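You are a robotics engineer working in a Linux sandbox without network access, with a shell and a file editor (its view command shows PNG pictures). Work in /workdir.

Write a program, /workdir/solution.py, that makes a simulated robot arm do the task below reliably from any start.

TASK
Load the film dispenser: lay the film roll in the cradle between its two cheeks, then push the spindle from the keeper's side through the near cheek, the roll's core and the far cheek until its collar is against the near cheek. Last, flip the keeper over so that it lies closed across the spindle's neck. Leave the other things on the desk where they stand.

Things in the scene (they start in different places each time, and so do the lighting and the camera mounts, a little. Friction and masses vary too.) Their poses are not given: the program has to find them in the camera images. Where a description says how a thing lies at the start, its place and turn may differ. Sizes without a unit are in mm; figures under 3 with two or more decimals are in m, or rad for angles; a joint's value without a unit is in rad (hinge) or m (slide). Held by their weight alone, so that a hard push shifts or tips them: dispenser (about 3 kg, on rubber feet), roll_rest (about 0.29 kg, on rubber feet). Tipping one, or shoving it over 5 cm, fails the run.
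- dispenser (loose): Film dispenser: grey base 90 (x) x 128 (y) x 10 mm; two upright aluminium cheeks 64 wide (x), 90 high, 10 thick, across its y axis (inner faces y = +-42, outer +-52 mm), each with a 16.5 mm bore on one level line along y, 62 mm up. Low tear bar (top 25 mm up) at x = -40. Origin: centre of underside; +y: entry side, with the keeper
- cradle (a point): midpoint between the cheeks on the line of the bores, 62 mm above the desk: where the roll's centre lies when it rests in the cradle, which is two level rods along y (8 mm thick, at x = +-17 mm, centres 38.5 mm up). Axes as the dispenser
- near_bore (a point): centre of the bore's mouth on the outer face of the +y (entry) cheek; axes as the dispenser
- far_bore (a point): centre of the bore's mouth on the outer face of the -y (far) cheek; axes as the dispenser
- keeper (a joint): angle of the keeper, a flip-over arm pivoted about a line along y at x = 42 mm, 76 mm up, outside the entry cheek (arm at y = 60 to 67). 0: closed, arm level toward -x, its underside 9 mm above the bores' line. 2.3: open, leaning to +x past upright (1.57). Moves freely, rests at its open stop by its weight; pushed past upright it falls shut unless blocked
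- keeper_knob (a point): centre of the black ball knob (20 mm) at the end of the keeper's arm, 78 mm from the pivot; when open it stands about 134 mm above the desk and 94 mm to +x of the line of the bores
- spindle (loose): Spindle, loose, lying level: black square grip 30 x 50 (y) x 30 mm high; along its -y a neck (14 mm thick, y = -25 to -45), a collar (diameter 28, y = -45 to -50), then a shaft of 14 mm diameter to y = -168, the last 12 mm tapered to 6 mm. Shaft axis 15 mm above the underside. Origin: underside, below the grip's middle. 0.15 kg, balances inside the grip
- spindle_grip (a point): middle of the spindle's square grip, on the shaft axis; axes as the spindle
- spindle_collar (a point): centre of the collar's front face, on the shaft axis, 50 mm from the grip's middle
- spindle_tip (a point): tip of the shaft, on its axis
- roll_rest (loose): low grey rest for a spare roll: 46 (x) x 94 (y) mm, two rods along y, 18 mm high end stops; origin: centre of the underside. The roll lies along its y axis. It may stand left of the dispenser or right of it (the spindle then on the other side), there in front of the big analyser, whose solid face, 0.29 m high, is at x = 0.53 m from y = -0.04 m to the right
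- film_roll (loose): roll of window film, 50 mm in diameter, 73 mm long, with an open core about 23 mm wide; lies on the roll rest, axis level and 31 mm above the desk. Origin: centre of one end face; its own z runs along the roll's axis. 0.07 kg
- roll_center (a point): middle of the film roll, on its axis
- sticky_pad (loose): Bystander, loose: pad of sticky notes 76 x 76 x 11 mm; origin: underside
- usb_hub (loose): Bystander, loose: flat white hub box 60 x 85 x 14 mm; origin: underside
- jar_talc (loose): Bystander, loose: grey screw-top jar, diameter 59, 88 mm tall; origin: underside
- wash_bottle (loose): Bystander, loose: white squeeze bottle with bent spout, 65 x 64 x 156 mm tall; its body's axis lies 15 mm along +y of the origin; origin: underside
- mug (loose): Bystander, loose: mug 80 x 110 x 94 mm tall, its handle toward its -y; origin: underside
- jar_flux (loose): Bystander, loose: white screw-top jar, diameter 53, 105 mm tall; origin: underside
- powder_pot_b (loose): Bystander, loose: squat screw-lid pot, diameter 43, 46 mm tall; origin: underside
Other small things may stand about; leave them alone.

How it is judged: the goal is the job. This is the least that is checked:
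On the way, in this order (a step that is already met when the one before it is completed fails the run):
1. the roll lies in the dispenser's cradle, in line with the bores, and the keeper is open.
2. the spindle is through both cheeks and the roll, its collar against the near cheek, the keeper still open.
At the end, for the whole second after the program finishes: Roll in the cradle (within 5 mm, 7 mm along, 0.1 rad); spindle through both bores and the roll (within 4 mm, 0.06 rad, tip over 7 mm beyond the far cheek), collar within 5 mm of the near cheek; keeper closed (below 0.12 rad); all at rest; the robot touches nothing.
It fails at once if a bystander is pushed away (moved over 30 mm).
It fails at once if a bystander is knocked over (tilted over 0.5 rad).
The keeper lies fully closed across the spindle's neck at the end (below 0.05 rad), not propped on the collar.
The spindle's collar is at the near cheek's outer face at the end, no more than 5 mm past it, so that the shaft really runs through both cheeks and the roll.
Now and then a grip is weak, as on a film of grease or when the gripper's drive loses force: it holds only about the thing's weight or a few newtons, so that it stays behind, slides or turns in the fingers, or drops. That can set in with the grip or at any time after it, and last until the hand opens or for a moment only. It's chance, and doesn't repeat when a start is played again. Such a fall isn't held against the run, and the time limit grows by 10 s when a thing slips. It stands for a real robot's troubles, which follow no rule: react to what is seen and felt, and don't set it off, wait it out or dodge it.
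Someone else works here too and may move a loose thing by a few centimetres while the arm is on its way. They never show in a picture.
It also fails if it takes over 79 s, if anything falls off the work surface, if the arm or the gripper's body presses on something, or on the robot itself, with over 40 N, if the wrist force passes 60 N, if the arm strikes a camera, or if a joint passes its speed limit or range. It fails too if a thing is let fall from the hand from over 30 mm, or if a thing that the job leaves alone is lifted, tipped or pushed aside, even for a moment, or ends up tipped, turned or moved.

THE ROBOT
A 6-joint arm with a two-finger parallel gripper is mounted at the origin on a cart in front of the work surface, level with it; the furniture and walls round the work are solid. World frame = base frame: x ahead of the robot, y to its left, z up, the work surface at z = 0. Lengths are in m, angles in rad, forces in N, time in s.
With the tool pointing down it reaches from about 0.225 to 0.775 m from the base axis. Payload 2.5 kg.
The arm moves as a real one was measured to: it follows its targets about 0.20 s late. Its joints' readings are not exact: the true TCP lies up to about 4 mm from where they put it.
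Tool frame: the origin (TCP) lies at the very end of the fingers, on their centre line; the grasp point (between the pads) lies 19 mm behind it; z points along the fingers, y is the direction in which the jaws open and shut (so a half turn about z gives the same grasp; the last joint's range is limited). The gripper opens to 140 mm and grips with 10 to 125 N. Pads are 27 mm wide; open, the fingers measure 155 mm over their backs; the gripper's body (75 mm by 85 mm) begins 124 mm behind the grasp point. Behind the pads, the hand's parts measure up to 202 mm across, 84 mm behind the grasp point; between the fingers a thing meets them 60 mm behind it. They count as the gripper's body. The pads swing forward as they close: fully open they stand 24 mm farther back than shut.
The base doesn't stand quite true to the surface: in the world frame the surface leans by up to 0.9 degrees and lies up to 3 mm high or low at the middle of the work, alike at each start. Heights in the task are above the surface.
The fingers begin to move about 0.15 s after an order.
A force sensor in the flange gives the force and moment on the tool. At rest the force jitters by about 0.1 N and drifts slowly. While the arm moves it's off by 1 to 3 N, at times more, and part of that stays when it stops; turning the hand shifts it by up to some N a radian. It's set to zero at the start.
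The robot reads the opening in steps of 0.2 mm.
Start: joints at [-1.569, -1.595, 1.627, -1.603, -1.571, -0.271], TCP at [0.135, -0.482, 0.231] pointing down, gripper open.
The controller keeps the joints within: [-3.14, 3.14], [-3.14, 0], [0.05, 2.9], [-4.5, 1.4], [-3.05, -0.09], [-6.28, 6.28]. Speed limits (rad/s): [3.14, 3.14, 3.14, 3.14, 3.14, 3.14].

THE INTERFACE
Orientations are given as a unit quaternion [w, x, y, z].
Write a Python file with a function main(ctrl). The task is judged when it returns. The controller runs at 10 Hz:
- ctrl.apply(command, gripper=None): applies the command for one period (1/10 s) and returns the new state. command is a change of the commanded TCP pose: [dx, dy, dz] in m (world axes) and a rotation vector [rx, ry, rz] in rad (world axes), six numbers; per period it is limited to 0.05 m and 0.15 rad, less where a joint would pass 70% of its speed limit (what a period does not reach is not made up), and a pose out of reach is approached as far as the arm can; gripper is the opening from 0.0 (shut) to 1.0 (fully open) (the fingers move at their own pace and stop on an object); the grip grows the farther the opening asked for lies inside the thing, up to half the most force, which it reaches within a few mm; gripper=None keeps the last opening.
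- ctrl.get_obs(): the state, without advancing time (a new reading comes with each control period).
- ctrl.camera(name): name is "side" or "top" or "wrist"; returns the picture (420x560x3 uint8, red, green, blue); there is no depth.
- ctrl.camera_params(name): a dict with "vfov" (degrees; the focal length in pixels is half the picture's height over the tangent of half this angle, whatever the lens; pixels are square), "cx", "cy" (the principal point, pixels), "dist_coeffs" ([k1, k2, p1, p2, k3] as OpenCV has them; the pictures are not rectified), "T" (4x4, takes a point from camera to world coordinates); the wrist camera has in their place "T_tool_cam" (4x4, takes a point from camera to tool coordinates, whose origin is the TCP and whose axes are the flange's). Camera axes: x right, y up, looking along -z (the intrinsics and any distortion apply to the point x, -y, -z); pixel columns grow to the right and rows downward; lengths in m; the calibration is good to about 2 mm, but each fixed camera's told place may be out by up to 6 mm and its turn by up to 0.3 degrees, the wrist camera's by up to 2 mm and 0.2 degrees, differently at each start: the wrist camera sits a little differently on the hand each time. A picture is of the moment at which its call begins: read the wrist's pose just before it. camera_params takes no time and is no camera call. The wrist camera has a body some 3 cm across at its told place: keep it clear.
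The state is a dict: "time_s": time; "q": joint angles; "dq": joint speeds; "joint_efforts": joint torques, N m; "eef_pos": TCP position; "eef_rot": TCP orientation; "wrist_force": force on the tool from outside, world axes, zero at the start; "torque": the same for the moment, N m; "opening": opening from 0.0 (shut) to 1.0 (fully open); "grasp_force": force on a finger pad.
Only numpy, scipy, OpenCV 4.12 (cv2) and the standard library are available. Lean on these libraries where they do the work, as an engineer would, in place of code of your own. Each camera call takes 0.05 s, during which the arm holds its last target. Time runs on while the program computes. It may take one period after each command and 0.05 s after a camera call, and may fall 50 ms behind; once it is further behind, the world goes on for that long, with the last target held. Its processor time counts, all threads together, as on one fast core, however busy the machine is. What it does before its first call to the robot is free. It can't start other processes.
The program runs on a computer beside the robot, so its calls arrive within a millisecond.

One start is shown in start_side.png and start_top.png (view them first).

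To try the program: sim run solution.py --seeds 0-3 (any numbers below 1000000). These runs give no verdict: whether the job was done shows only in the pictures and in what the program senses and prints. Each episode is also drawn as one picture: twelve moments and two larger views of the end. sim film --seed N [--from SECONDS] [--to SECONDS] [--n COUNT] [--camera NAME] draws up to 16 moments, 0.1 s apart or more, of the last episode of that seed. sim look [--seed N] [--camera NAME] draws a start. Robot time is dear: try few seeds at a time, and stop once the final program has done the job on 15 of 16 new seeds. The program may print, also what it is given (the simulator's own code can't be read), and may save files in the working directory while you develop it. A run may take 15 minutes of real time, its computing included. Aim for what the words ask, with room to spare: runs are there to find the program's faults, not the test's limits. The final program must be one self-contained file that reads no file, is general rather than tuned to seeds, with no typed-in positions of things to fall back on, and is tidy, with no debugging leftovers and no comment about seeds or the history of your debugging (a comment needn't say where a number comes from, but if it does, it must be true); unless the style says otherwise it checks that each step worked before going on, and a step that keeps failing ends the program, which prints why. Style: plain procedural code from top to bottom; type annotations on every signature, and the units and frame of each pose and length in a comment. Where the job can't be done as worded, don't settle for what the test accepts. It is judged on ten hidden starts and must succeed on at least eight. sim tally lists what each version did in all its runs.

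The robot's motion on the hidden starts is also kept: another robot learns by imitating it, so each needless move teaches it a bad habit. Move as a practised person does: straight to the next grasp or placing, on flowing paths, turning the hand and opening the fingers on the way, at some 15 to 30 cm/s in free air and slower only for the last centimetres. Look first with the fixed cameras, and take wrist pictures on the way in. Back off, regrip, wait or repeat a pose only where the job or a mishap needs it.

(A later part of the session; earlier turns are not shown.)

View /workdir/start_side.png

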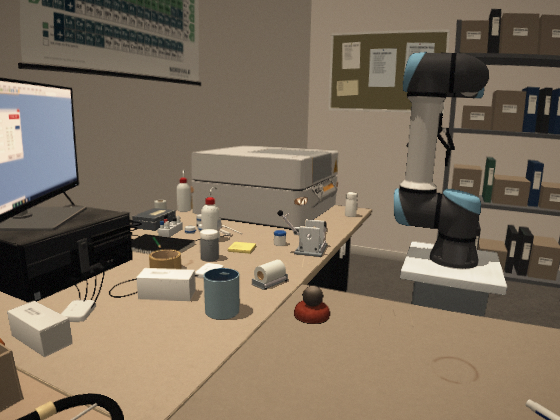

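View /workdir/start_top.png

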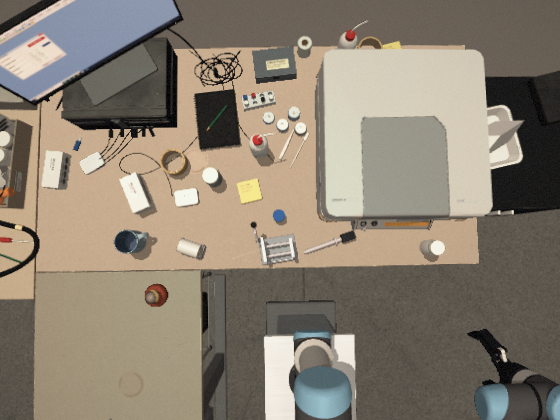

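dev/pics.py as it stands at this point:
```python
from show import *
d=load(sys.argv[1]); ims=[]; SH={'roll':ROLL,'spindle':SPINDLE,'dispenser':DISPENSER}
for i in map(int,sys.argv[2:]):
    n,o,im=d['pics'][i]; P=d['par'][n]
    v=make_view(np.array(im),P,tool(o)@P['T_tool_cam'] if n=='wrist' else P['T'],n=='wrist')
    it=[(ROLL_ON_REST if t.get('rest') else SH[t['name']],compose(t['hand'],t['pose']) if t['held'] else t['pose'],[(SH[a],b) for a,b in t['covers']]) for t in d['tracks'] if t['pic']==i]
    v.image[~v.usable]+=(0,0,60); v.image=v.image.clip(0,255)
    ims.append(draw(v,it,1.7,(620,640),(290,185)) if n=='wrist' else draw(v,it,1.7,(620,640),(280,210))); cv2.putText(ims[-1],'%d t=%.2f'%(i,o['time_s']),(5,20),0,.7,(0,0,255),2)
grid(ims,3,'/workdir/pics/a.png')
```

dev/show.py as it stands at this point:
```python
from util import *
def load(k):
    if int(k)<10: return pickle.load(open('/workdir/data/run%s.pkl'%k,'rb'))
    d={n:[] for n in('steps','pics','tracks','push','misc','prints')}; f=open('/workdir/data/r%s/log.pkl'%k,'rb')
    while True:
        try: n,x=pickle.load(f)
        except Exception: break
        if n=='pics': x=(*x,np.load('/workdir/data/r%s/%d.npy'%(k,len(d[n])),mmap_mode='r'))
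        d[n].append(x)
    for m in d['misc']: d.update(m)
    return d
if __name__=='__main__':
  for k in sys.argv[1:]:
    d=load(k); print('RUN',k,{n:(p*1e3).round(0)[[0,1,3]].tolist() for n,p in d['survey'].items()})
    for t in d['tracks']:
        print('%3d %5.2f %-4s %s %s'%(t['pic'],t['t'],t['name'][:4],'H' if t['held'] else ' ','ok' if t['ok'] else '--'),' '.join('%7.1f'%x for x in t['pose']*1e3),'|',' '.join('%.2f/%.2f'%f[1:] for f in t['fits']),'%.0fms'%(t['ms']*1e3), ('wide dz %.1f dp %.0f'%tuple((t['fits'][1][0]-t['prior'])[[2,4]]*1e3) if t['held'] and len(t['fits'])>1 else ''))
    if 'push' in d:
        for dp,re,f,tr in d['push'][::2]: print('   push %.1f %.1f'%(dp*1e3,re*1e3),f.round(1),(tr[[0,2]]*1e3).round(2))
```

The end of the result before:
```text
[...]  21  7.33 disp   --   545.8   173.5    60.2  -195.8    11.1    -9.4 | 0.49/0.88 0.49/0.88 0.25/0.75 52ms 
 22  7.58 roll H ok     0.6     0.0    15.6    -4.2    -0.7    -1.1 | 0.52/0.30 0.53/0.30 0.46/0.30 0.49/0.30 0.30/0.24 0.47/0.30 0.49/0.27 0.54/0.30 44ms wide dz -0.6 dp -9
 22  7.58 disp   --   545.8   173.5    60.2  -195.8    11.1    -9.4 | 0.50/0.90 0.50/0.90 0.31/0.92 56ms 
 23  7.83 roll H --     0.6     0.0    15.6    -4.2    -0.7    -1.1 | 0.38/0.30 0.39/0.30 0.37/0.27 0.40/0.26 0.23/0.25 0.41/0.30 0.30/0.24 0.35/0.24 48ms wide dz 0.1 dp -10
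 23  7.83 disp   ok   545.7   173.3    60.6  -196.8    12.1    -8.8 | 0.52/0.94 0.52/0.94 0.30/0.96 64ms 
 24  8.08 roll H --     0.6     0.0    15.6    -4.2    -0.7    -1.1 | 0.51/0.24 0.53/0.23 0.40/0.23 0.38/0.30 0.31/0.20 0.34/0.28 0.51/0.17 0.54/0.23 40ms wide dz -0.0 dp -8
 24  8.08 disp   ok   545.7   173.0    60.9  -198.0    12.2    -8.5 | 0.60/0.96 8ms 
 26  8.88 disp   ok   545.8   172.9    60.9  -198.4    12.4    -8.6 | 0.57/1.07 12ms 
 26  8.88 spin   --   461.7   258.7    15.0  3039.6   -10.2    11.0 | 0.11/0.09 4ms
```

```bash
cd /workdir; python3 dev/pics.py 11 2 8 15; cp pics/a.png pics/b.png; python3 dev/pics.py 10 8 12 20; python3 -c "
import cv2,numpy as np
cv2.imwrite('pics/a.png',np.vstack([cv2.imread('pics/b.png'),cv2.imread('pics/a.png')]))
import sys; sys.path.insert(0,'dev')
from show import *
ims=[]
for k,i in((11,8),(11,15),(10,8),(10,20),(3,8),(2,5)):
    im=np.array(load(k)['pics'][i][2]); g=cv2.blur(cv2.cvtColor(im,cv2.COLOR_RGB2GRAY),(3,3)); print(k,i,g[385:415,250:350].mean(),g[385:415,250:350].std()); ims.append(cv2.applyColorMap((g.clip(0,63)*4).astype('u1'),cv2.COLORMAP_JET))
grid(ims,3,'pics/b.png')
"
```

View /workdir/pics/a.png

View /workdir/pics/b.png

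```text
11 8 14.249666666666666 2.8142494361532506
11 15 13.685333333333332 4.119990075500452
10 8 7.923333333333333 2.0701341878138133
10 20 6.554333333333333 1.4467369798580836
3 8 15.343 1.2455324162782757
2 5 6.755 1.4088914081645896
```

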